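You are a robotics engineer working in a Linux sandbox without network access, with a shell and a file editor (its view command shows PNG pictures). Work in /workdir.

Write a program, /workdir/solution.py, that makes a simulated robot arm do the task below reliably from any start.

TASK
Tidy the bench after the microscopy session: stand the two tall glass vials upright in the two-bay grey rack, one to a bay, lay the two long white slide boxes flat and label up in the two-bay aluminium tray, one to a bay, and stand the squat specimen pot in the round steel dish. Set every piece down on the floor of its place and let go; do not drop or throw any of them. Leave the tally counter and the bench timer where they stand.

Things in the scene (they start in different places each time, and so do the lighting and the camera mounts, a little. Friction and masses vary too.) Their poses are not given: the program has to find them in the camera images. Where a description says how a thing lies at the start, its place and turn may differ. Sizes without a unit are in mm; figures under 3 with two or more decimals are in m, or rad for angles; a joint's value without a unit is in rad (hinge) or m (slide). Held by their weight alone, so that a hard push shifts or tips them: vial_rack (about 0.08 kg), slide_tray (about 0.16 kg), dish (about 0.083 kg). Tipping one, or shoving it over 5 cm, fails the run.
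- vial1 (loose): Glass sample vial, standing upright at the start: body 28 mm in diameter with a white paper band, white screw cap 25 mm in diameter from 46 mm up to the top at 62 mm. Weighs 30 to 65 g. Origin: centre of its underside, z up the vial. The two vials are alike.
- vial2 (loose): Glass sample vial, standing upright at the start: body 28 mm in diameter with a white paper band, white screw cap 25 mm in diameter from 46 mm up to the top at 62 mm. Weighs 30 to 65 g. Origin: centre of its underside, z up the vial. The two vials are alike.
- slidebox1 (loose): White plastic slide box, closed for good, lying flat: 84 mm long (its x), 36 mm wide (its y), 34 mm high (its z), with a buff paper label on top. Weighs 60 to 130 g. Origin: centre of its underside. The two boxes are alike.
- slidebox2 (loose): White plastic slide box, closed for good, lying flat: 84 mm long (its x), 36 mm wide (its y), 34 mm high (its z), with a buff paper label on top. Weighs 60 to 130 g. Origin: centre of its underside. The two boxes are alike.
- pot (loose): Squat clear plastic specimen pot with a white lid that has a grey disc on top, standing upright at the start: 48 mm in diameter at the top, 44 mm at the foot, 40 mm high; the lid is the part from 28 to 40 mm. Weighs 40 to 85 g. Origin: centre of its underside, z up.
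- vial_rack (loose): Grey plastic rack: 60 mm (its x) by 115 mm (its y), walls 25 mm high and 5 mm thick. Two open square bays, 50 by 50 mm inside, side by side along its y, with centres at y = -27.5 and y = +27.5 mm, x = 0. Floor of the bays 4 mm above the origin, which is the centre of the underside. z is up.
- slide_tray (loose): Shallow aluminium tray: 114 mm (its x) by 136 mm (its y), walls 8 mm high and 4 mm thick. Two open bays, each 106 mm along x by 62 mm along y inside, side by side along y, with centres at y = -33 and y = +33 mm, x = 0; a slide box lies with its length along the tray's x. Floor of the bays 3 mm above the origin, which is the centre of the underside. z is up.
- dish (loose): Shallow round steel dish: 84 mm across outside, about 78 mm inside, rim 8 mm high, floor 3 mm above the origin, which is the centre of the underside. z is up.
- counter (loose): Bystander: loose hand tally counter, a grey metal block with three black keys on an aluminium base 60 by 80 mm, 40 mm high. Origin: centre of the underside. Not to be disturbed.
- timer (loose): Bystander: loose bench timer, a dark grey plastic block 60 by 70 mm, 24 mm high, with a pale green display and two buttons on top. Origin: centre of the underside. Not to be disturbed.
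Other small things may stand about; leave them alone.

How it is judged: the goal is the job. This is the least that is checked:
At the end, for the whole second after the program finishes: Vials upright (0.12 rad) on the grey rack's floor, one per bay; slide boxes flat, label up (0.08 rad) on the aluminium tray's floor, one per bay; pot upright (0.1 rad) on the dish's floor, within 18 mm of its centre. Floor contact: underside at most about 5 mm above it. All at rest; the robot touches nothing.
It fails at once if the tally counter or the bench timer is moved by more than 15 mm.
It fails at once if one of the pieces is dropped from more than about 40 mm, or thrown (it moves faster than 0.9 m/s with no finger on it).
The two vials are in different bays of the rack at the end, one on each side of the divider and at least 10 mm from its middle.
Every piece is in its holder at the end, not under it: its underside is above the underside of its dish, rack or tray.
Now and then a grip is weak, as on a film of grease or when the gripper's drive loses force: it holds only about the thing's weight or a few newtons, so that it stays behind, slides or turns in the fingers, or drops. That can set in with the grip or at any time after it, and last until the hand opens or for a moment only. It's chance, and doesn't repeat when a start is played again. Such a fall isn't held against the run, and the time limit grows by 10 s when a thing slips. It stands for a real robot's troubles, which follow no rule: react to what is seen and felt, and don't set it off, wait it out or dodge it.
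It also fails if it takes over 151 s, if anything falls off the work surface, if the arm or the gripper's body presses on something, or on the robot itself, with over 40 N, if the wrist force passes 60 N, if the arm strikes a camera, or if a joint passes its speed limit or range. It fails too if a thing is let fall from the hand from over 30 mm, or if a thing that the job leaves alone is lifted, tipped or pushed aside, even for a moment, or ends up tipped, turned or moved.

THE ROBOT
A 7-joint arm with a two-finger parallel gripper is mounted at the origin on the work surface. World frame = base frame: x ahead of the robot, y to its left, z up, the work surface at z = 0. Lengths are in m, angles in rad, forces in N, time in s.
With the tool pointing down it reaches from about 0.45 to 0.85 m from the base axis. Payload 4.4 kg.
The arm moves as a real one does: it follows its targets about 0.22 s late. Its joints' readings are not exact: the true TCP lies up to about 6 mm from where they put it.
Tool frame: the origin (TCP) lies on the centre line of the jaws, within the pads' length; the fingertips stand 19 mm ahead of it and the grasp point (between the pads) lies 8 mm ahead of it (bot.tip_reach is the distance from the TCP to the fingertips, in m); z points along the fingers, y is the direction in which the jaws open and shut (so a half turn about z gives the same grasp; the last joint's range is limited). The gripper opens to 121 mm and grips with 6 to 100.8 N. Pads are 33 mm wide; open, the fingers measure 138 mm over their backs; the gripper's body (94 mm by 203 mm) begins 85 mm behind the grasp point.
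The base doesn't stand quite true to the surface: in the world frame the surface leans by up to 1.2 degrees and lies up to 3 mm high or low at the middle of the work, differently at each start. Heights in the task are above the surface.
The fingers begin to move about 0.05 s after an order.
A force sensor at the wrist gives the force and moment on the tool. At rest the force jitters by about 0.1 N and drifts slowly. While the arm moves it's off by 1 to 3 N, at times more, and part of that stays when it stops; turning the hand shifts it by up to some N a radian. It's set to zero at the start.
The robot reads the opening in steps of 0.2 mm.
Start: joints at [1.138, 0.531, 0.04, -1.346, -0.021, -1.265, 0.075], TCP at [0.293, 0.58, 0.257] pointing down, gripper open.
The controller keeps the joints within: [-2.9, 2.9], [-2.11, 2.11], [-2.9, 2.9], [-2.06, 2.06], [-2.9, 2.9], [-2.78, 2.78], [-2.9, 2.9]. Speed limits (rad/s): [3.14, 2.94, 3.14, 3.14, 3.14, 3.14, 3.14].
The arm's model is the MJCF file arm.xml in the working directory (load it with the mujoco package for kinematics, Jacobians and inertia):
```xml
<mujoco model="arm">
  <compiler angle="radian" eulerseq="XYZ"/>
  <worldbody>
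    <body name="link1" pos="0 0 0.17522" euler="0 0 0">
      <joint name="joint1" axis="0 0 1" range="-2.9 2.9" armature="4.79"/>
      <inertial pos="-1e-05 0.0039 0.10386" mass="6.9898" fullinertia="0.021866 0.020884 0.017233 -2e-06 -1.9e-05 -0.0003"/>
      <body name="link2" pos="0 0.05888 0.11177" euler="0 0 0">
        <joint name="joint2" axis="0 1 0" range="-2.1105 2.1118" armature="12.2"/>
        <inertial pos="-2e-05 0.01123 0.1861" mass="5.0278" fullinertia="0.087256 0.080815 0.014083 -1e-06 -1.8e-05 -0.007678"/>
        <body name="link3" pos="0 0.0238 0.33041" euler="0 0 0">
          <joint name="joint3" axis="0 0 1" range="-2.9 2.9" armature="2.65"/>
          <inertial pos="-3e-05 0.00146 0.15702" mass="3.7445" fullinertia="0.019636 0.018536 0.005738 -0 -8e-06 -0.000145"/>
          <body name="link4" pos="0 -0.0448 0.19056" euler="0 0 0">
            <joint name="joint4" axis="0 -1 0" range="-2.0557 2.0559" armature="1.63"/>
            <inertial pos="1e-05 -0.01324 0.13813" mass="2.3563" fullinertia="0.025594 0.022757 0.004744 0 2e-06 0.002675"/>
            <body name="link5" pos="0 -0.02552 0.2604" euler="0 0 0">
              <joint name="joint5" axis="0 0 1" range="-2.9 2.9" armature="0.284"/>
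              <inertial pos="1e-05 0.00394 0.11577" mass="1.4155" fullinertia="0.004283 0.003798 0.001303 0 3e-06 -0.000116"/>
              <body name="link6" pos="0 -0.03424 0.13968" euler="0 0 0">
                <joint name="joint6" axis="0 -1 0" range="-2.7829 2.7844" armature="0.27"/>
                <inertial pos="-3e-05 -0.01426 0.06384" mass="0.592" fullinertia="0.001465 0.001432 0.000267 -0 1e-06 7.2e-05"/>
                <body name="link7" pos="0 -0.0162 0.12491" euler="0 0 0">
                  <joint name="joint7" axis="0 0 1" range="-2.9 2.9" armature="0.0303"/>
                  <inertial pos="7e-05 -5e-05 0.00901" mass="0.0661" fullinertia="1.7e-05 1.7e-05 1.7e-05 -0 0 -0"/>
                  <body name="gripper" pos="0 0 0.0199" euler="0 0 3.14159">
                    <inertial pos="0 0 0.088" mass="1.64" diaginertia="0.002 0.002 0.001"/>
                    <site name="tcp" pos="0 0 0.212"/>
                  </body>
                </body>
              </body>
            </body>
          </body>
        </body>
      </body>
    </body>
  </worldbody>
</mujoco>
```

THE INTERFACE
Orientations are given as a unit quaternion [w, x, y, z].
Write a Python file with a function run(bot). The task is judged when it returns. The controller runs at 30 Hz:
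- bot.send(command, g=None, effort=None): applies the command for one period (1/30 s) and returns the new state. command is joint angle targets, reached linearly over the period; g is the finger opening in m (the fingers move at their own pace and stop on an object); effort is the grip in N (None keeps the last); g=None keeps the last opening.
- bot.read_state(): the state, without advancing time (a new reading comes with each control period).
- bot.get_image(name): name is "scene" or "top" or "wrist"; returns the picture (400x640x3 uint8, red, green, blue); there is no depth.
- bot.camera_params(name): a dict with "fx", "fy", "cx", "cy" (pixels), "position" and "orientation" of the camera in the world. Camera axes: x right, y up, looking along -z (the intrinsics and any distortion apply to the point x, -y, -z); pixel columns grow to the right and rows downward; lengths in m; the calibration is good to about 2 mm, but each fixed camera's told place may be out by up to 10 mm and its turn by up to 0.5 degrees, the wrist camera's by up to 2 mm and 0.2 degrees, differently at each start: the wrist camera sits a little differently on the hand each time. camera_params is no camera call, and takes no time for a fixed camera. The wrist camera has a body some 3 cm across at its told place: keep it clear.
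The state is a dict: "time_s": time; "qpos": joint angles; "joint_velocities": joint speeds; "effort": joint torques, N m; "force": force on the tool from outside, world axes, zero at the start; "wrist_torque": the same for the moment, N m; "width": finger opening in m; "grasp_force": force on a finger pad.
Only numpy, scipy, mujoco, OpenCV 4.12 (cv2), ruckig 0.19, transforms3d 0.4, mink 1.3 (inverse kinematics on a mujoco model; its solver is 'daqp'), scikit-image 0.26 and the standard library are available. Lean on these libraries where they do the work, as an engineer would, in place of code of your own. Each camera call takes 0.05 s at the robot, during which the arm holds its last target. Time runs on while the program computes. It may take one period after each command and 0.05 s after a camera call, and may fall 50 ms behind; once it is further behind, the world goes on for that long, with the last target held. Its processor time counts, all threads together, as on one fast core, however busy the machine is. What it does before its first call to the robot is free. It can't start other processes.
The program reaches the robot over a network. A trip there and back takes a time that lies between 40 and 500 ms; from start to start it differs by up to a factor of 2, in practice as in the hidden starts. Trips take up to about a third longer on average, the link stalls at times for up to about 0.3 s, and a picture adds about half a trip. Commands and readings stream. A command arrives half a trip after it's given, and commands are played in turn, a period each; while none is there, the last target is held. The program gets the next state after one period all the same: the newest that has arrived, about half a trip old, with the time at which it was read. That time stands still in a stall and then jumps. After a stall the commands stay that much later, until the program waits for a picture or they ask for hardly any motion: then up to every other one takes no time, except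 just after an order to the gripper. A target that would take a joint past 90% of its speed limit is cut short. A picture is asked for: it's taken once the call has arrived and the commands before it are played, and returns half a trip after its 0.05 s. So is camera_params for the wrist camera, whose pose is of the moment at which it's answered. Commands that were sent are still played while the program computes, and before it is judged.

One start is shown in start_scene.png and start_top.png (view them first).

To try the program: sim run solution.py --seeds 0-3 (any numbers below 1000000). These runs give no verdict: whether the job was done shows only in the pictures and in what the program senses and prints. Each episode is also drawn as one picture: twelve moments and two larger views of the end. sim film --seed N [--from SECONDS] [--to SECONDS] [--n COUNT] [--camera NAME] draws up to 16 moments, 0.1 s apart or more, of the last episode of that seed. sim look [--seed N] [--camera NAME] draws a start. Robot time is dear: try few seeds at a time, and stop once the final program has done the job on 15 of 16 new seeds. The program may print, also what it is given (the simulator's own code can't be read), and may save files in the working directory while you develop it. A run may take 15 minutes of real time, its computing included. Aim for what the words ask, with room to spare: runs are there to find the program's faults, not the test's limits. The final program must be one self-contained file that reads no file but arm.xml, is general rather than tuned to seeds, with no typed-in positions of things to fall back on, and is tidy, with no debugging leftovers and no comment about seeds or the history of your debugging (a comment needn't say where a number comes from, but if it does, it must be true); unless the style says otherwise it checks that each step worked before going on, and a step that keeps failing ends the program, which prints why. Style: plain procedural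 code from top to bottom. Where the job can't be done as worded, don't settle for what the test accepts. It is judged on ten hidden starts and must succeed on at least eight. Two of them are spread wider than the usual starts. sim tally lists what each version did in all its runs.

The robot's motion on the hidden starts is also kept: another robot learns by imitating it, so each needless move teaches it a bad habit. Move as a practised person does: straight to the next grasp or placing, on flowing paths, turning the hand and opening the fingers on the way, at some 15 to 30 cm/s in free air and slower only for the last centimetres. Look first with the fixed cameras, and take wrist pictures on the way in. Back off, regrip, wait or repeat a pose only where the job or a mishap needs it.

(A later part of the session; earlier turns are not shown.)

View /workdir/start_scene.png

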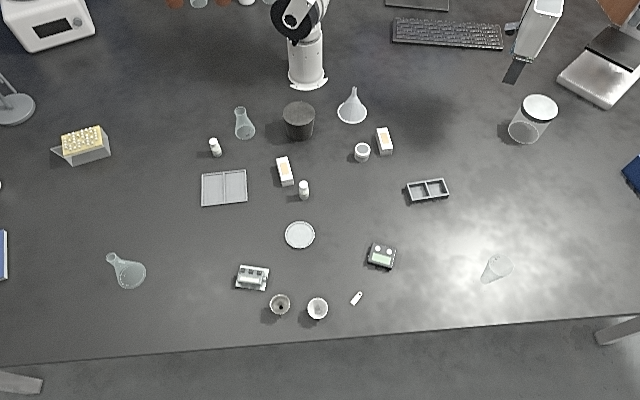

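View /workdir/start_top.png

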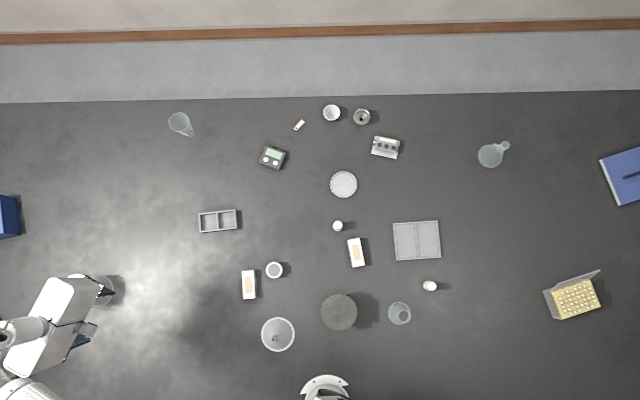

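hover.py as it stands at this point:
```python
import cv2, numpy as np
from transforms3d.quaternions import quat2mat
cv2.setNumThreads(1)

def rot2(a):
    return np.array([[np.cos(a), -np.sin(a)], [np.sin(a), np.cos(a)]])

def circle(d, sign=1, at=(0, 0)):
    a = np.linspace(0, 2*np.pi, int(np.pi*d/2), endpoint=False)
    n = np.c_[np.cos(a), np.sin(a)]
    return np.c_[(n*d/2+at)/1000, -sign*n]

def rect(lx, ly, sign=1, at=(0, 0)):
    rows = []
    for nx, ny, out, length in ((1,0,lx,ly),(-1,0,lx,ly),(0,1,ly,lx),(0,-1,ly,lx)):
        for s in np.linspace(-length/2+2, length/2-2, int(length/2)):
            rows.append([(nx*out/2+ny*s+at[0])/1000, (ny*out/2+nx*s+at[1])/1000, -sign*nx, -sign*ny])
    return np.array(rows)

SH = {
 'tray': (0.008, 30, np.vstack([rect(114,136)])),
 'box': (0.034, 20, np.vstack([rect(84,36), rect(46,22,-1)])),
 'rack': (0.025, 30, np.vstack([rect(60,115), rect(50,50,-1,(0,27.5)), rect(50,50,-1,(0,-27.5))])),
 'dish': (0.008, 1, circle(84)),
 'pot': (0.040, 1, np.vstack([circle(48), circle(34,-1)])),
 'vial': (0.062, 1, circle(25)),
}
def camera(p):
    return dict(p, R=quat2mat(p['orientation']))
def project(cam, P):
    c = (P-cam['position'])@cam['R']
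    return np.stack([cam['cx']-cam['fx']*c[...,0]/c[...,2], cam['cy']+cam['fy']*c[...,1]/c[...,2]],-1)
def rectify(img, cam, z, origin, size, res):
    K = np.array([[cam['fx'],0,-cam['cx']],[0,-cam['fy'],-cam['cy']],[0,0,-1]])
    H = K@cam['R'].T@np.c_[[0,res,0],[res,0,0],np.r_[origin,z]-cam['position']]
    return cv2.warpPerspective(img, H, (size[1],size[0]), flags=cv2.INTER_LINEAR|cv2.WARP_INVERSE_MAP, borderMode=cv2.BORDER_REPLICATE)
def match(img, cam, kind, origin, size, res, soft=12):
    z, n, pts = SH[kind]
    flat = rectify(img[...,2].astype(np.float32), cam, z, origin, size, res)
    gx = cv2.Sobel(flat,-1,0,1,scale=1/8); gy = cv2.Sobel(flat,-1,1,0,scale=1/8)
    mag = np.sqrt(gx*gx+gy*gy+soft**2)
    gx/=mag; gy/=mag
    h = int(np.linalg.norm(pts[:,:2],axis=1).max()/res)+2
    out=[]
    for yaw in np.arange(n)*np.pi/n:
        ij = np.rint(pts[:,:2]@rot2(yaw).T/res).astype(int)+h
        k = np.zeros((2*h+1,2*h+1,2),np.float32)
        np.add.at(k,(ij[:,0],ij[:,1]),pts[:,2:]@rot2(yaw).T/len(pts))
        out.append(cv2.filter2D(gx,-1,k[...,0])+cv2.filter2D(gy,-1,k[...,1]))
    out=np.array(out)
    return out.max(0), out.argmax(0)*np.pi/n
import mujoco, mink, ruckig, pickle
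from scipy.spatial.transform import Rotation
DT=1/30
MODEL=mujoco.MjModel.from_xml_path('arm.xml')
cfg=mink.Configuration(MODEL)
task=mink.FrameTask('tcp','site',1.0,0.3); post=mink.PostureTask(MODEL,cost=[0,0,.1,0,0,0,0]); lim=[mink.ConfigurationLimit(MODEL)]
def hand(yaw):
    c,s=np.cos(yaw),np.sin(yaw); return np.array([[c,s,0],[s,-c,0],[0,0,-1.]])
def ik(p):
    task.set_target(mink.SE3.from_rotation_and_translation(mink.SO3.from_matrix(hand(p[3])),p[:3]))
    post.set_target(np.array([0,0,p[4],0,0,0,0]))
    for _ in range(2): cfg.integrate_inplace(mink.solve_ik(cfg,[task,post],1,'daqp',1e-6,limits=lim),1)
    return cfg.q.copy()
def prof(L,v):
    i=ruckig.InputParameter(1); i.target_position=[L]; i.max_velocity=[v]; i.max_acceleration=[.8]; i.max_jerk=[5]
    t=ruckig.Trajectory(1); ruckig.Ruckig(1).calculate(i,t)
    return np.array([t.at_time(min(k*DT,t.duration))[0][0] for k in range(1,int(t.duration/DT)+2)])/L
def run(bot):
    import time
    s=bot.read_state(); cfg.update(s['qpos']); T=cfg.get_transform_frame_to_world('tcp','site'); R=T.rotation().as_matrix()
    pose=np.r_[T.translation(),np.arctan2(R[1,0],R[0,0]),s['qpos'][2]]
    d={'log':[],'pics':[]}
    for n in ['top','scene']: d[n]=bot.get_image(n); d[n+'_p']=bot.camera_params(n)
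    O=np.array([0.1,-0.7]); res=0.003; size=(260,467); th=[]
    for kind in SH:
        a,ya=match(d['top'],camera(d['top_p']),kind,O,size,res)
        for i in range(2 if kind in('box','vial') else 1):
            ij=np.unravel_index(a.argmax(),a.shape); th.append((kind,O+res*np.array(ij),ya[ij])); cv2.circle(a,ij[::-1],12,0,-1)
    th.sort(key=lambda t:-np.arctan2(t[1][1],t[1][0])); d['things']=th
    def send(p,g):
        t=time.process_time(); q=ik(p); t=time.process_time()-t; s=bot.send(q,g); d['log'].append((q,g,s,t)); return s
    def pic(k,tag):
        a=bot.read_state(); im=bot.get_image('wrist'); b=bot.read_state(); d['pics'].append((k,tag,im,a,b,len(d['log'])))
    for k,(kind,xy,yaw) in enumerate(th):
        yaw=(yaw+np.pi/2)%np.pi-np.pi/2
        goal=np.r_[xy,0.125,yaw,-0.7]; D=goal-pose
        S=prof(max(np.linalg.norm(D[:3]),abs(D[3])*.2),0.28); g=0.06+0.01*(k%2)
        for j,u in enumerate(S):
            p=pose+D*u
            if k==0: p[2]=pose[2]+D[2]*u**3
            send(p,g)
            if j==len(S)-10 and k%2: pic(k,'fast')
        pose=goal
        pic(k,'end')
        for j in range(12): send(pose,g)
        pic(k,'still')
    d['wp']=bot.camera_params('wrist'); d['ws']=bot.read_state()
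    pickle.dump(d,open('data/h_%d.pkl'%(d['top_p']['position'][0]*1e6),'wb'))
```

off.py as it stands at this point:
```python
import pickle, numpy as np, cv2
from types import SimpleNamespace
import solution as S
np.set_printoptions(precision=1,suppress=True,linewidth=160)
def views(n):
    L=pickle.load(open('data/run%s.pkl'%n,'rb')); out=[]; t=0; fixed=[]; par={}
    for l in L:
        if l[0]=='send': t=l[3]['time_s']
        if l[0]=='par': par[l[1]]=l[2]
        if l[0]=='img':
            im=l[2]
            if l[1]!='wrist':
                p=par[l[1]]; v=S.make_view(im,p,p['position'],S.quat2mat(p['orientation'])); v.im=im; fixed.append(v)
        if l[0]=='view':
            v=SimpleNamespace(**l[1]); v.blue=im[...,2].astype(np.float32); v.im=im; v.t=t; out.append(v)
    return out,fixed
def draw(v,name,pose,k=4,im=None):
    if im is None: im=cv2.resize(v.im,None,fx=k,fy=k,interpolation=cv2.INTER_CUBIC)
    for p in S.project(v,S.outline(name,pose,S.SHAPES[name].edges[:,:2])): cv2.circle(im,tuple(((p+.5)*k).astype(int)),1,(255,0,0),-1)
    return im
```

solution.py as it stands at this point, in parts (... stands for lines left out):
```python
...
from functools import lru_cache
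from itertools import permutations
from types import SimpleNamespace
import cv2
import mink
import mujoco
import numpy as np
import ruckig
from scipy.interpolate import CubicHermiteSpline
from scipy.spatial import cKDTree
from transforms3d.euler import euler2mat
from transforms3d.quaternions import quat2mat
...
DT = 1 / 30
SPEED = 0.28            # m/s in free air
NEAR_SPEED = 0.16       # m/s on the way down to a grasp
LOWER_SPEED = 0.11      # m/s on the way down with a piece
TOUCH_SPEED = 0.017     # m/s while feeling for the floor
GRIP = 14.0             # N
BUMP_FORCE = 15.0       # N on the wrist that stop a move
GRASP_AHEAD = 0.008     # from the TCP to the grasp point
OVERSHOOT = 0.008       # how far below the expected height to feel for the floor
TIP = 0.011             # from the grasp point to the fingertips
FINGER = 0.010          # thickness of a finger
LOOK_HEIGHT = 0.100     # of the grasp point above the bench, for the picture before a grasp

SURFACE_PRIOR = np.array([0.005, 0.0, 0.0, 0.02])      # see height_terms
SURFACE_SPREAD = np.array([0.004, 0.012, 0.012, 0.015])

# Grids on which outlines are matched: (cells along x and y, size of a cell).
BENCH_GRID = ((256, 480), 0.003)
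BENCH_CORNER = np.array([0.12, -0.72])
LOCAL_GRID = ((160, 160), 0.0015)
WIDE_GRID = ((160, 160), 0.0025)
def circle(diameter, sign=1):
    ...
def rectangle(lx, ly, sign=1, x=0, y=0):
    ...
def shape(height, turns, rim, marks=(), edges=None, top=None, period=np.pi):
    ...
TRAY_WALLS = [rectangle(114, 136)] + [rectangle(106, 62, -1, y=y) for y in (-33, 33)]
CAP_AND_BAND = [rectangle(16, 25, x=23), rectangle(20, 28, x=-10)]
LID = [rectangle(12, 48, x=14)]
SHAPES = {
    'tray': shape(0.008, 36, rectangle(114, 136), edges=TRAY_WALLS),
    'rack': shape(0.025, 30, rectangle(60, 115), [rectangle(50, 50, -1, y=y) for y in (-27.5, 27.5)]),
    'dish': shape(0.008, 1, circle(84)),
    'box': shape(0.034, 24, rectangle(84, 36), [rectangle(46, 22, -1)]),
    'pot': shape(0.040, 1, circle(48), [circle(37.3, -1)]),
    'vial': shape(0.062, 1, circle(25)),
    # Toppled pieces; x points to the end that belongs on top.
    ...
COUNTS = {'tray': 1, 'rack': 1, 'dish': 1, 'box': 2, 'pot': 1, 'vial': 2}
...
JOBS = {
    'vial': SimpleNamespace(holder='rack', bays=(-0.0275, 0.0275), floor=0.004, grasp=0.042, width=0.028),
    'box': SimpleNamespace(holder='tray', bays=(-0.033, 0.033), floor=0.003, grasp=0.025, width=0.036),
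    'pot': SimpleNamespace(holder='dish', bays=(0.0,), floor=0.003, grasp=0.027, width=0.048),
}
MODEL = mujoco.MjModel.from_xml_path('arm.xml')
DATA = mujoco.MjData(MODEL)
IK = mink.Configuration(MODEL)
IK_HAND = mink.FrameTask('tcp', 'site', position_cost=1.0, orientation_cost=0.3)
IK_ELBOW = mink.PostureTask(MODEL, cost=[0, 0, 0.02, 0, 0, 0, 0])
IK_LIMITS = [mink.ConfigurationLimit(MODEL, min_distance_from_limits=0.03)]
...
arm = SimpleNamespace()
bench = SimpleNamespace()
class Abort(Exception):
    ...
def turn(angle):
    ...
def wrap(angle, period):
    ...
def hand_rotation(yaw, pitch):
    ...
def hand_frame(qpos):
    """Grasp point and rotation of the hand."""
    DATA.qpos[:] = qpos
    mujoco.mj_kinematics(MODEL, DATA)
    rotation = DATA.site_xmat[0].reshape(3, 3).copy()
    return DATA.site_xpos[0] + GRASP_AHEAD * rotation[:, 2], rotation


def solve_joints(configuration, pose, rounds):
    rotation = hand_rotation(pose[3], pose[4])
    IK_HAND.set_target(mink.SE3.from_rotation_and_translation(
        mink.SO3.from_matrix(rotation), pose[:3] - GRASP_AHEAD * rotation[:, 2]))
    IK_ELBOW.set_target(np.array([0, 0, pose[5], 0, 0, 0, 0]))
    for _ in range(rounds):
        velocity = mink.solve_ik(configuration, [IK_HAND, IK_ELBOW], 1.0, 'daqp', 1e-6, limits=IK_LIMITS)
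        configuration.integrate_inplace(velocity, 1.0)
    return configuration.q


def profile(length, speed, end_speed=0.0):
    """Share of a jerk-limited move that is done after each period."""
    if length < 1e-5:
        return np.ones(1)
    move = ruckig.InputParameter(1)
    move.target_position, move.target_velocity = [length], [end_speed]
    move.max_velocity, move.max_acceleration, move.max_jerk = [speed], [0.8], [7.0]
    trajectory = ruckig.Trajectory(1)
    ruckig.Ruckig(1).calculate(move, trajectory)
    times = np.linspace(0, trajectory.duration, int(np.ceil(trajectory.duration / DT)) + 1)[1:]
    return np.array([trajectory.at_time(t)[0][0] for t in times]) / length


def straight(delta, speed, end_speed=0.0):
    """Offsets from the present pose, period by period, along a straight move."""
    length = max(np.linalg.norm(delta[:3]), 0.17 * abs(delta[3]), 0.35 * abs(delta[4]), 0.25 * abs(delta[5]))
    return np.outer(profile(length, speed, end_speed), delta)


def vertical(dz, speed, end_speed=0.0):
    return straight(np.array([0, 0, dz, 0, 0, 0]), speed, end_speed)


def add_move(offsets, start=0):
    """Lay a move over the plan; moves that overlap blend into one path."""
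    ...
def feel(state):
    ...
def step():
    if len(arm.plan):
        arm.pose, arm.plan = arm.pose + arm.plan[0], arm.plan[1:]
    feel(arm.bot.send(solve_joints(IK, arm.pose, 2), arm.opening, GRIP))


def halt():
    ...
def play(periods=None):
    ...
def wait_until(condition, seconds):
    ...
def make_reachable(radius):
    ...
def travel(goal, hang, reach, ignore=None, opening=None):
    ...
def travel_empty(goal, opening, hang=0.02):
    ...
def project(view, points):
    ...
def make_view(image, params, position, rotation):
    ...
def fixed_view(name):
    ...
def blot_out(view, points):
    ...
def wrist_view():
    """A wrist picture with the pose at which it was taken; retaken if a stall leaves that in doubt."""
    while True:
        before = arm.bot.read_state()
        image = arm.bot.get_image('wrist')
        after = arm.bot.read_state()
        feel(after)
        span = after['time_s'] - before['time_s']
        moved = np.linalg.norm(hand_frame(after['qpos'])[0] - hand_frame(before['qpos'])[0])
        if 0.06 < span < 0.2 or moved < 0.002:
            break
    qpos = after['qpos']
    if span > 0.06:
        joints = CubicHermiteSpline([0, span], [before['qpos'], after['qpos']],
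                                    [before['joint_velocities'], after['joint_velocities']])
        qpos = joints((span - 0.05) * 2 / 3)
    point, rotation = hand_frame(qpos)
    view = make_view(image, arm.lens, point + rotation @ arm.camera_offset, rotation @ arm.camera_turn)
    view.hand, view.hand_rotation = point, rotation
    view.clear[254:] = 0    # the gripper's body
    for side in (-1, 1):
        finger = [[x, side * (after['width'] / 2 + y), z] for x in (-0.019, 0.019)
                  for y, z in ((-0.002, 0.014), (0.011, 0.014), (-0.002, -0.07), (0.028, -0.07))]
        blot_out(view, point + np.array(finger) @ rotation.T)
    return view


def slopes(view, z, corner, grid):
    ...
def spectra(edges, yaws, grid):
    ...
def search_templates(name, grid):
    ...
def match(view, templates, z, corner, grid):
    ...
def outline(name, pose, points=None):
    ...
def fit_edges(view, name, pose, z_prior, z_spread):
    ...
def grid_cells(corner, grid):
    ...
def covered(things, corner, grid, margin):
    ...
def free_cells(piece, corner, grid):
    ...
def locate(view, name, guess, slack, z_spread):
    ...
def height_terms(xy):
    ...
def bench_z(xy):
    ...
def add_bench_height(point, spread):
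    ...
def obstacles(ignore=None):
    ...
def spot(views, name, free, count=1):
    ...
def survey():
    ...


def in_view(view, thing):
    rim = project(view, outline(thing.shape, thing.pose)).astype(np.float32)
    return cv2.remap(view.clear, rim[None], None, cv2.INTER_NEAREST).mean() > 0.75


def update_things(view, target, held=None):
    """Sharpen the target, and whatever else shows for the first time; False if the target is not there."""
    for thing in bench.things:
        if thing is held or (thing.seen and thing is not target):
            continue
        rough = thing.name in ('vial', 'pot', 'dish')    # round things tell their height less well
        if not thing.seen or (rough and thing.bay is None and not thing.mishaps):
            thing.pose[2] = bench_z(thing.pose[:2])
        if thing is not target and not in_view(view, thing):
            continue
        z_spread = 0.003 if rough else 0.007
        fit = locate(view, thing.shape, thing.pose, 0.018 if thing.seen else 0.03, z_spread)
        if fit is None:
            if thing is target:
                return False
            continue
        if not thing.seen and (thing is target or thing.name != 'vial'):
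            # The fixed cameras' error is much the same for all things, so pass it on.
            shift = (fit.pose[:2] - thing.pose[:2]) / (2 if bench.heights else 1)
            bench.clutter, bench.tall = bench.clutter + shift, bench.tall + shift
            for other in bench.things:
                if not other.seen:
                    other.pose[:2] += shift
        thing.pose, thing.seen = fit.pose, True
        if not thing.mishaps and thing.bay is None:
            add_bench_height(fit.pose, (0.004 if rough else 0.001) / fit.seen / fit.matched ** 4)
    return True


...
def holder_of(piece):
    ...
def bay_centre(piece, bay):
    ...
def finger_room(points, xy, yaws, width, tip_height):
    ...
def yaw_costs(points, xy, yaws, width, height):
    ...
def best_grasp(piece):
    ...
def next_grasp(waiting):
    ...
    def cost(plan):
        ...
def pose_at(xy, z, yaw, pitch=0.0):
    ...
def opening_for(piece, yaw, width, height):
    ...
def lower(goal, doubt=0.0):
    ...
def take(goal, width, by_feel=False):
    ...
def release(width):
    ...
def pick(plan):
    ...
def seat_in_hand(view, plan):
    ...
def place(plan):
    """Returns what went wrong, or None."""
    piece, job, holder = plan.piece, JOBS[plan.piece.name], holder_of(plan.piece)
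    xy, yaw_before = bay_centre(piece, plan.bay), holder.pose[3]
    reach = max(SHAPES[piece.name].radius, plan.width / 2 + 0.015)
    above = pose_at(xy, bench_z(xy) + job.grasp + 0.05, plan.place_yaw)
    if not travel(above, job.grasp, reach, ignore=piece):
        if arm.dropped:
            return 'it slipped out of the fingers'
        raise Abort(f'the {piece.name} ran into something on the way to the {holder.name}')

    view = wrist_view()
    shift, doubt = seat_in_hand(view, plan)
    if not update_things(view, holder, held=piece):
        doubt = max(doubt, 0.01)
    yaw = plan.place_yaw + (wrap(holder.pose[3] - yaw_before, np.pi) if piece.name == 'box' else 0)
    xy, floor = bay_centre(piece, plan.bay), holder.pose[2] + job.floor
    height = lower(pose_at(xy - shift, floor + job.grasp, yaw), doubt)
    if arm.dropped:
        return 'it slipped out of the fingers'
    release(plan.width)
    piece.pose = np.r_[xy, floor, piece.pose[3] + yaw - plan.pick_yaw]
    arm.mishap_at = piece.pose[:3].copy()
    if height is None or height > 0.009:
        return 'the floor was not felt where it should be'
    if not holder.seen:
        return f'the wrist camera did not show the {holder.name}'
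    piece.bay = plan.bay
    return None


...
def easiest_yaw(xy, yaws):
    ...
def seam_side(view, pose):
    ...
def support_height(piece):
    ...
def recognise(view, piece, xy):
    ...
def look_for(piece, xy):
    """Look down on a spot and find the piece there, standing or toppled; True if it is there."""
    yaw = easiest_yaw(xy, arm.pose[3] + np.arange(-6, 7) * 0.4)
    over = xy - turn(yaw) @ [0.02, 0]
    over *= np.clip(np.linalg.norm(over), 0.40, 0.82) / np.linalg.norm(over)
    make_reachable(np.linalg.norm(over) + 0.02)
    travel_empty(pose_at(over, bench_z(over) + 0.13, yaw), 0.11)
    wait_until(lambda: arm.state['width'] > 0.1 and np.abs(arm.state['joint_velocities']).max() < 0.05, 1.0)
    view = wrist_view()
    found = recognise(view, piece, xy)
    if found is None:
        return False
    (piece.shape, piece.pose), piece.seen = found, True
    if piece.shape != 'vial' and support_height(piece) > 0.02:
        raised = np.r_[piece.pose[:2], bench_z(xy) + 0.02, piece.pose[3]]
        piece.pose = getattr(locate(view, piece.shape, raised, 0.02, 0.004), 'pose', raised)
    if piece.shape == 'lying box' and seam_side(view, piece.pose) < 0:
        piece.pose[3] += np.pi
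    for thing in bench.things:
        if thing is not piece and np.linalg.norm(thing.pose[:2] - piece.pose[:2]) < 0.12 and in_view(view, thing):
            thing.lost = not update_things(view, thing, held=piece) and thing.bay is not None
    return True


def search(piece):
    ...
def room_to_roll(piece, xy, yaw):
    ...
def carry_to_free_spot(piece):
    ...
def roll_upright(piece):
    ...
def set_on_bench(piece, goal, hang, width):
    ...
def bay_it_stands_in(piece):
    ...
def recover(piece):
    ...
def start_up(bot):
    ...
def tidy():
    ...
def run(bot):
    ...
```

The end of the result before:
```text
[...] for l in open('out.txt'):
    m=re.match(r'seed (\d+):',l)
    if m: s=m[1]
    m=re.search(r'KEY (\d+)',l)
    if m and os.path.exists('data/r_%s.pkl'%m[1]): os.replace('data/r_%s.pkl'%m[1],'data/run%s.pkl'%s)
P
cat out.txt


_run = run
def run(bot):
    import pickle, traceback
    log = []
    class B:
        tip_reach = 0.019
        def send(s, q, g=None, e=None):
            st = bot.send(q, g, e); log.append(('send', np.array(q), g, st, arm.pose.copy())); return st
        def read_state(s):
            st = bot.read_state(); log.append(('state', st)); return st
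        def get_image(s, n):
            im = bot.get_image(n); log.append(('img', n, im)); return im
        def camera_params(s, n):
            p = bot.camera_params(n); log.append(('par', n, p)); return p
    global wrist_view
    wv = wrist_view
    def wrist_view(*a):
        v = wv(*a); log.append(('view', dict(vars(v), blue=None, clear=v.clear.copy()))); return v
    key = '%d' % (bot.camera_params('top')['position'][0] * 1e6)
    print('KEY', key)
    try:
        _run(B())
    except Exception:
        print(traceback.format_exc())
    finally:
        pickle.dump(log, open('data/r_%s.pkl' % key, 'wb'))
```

```bash
cd /workdir && sed -n 900,1100p solution.py; wc -l solution.py; python -m pyflakes solution.py
```

```text
        set_on_bench(piece, pose_at(at, surface + upright_height, yaw, -pitch), 0.045, width)


def set_on_bench(piece, goal, hang, width):
    if travel(goal + [0, 0, 0.035, 0, 0, 0], hang, SHAPES[piece.shape].radius, ignore=piece):
        lower(goal, 0.02)
    elif not arm.dropped:
        raise Abort(f'the {piece.name} ran into something on the way')
    if not arm.dropped:
        arm.mishap_at = goal[:3]
        release(width + 0.008)


def bay_it_stands_in(piece):
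    """The free bay on whose floor the piece stands, or None."""
    job, holder = JOBS[piece.name], holder_of(piece)
    used = [thing.bay for thing in bench.things if thing.name == piece.name and thing is not piece]
    rim = (outline(piece.shape, piece.pose)[:, :2] - holder.pose[:2]) @ turn(holder.pose[3])
    for bay in job.bays:
        if piece.name == 'pot':
            inside = np.linalg.norm(rim.mean(axis=0)) < 0.013
        else:
            inside = (np.abs(rim - [0, bay]) < {'vial': (0.025, 0.025), 'box': (0.052, 0.030)}[piece.name]).all()
        if inside and piece.shape == piece.name and bay not in used:
            return bay
    return None


def recover(piece):
    """Find the piece again and, if it has toppled, stand it up."""
    piece.bay, piece.lost = None, False
    for _ in range(8):
        arm.dropped = arm.grip_faltered = False
        piece.pose[:2] = xy = arm.mishap_at[:2]
        if not look_for(piece, xy):
            search(piece)
        if np.linalg.norm(piece.pose[:2]) < 0.375:
            raise Abort(f'the {piece.name} is out of reach')
        if piece.shape == piece.name:
            piece.bay, piece.perched = bay_it_stands_in(piece), support_height(piece) > 0
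            return
        arm.mishap_at = piece.pose[:3].copy()
        if np.linalg.norm(piece.pose[:2] - arm.pose[:2]) > 0.07:
            continue    # too slanted a view to grasp by
        if not support_height(piece) and room_to_roll(piece, piece.pose[:2], piece.pose[3]) > 0:
            roll_upright(piece)
        else:
            carry_to_free_spot(piece)
    raise Abort(f'the {piece.name} cannot be stood up')


# ---------------------------------------------------------------- the job

def start_up(bot):
    for name in SHAPES:
        search_templates(name, BENCH_GRID)
    arm.bot = bot
    arm.lens = bot.camera_params('wrist')
    arm.state = bot.read_state()
    point, rotation = hand_frame(arm.state['qpos'])
    arm.camera_offset = rotation.T @ (arm.lens['position'] - point)
    arm.camera_turn = rotation.T @ quat2mat(arm.lens['orientation'])
    arm.pose = np.r_[point, np.arctan2(rotation[1, 0], rotation[0, 0]), 0, arm.state['qpos'][2]]
    arm.plan, arm.opening = np.zeros((0, 6)), arm.state['width']
    arm.held_width, arm.grip_faltered, arm.dropped = None, False, False
    arm.home, arm.swivel = arm.pose.copy(), 0.0
    IK.update(arm.state['qpos'])
    bench.things, bench.heights, bench.surface = [], [], SURFACE_PRIOR


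def tidy():
    survey()
    pieces = [thing for thing in bench.things if thing.name in JOBS]
    while waiting := [piece for piece in pieces if piece.bay is None]:
        make_reachable(min(np.linalg.norm(thing.pose[:2]) for piece in waiting for thing in (piece, holder_of(piece))))
        plan = next_grasp(waiting)
        trouble = pick(plan) or place(plan)
        if trouble:
            plan.piece.mishaps += 1
            print(f'Trouble with a {plan.piece.name}: {trouble}.')
            if plan.piece.mishaps > 4:
                raise Abort(f'the {plan.piece.name} keeps failing: {trouble}')
            recover(plan.piece)
        for piece in pieces:
            if piece.lost:
                arm.mishap_at = piece.pose[:3].copy()
                recover(piece)
    if arm.pose[2] < bench_z(arm.pose[:2]) + 0.08:
        add_move(vertical(0.06, NEAR_SPEED))
        play()


def run(bot):
    start_up(bot)
    try:
        tidy()
    except Abort as reason:
        print('Stopped:', reason)
997 solution.py
```

```bash
cd /workdir && python - <<'P'
s=open('solution.py').read()
def r(a,b):
    global s
    assert s.count(a)==1,a
    s=s.replace(a,b)
r("def profile(length, speed, end_speed=0.0):","def profile(length, speed):")
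r("move.target_position, move.target_velocity = [length], [end_speed]","move.target_position = [length]")
r("def straight(delta, speed, end_speed=0.0):","def straight(delta, speed):")
r("profile(length, speed, end_speed), delta","profile(length, speed), delta")
r("def vertical(dz, speed, end_speed=0.0):","def vertical(dz, speed):")
r("0, 0, 0]), speed, end_speed)","0, 0, 0]), speed)")
r("def solve_joints(configuration, pose, rounds):","def solve_joints(pose):")
r("""    for _ in range(rounds):
        velocity = mink.solve_ik(configuration, [IK_HAND, IK_ELBOW], 1.0, 'daqp', 1e-6, limits=IK_LIMITS)
        configuration.integrate_inplace(velocity, 1.0)
    return configuration.q""","""    for _ in range(2):
        velocity = mink.solve_ik(IK, [IK_HAND, IK_ELBOW], 1.0, 'daqp', 1e-6, limits=IK_LIMITS)
        IK.integrate_inplace(velocity, 1.0)
    return IK.q""")
r("solve_joints(IK, arm.pose, 2)","solve_joints(arm.pose)")
r("# thickness of a finger","# room allowed for the thickness of a finger")
r("def update_things(view, target, held=None):","def update_things(view, target, skip=None):")
r("if thing is held or","if thing is skip or")
s=s.replace("held=piece","skip=piece")
r("arm.held_width, arm.grip_faltered, arm.dropped = None, False, False","arm.held_width, arm.grip_faltered, arm.dropped, arm.mishap_at = None, False, False, None")
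r("""    while True:
        before = arm""","""    for _ in range(10):
        before = arm""")
r("""moved < 0.002:
            break
""","""moved < 0.002:
            break
    else:
        raise Abort('the wrist camera gives no steady picture')
""")
open('solution.py','w').write(s)
P
python -m pyflakes solution.py; awk 'length>120' solution.py; python -c "import solution"; sim run solution.py --seeds 100-103
```

```text
seed 100: ran (39.08 s, 0.33 s of it while the program computed)
  peaks (forces smoothed over 0.04 s; joint_speed as a share of its limit): {'wrist_N': 19.94, 'joint_speed': 0.38}
  printed:
    Trouble with a vial: the floor was not felt where it should be.
seed 101: ran (38.92 s, 0.24 s of it while the program computed)
  peaks (forces smoothed over 0.04 s; joint_speed as a share of its limit): {'wrist_N': 20.64, 'joint_speed': 0.43}
seed 102: ran (38.38 s, 0.31 s of it while the program computed)
  peaks (forces smoothed over 0.04 s; joint_speed as a share of its limit): {'wrist_N': 28.79, 'joint_speed': 0.48}
seed 103: ran (37.9 s, 0.24 s of it while the program computed)
  peaks (forces smoothed over 0.04 s; joint_speed as a share of its limit): {'wrist_N': 21.92, 'joint_speed': 0.65}
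seed 100 drawn, picture: /workdir/pics/film_63_100.png
seed 101 drawn, picture: /workdir/pics/film_63_101.png
seed 102 drawn, picture: /workdir/pics/film_63_102.png
seed 103 drawn, picture: /workdir/pics/film_63_103.png
4 run
```

View /workdir/pics/film_63_100.png

View /workdir/pics/film_63_101.png

View /workdir/pics/film_63_102.png

View /workdir/pics/film_63_103.png

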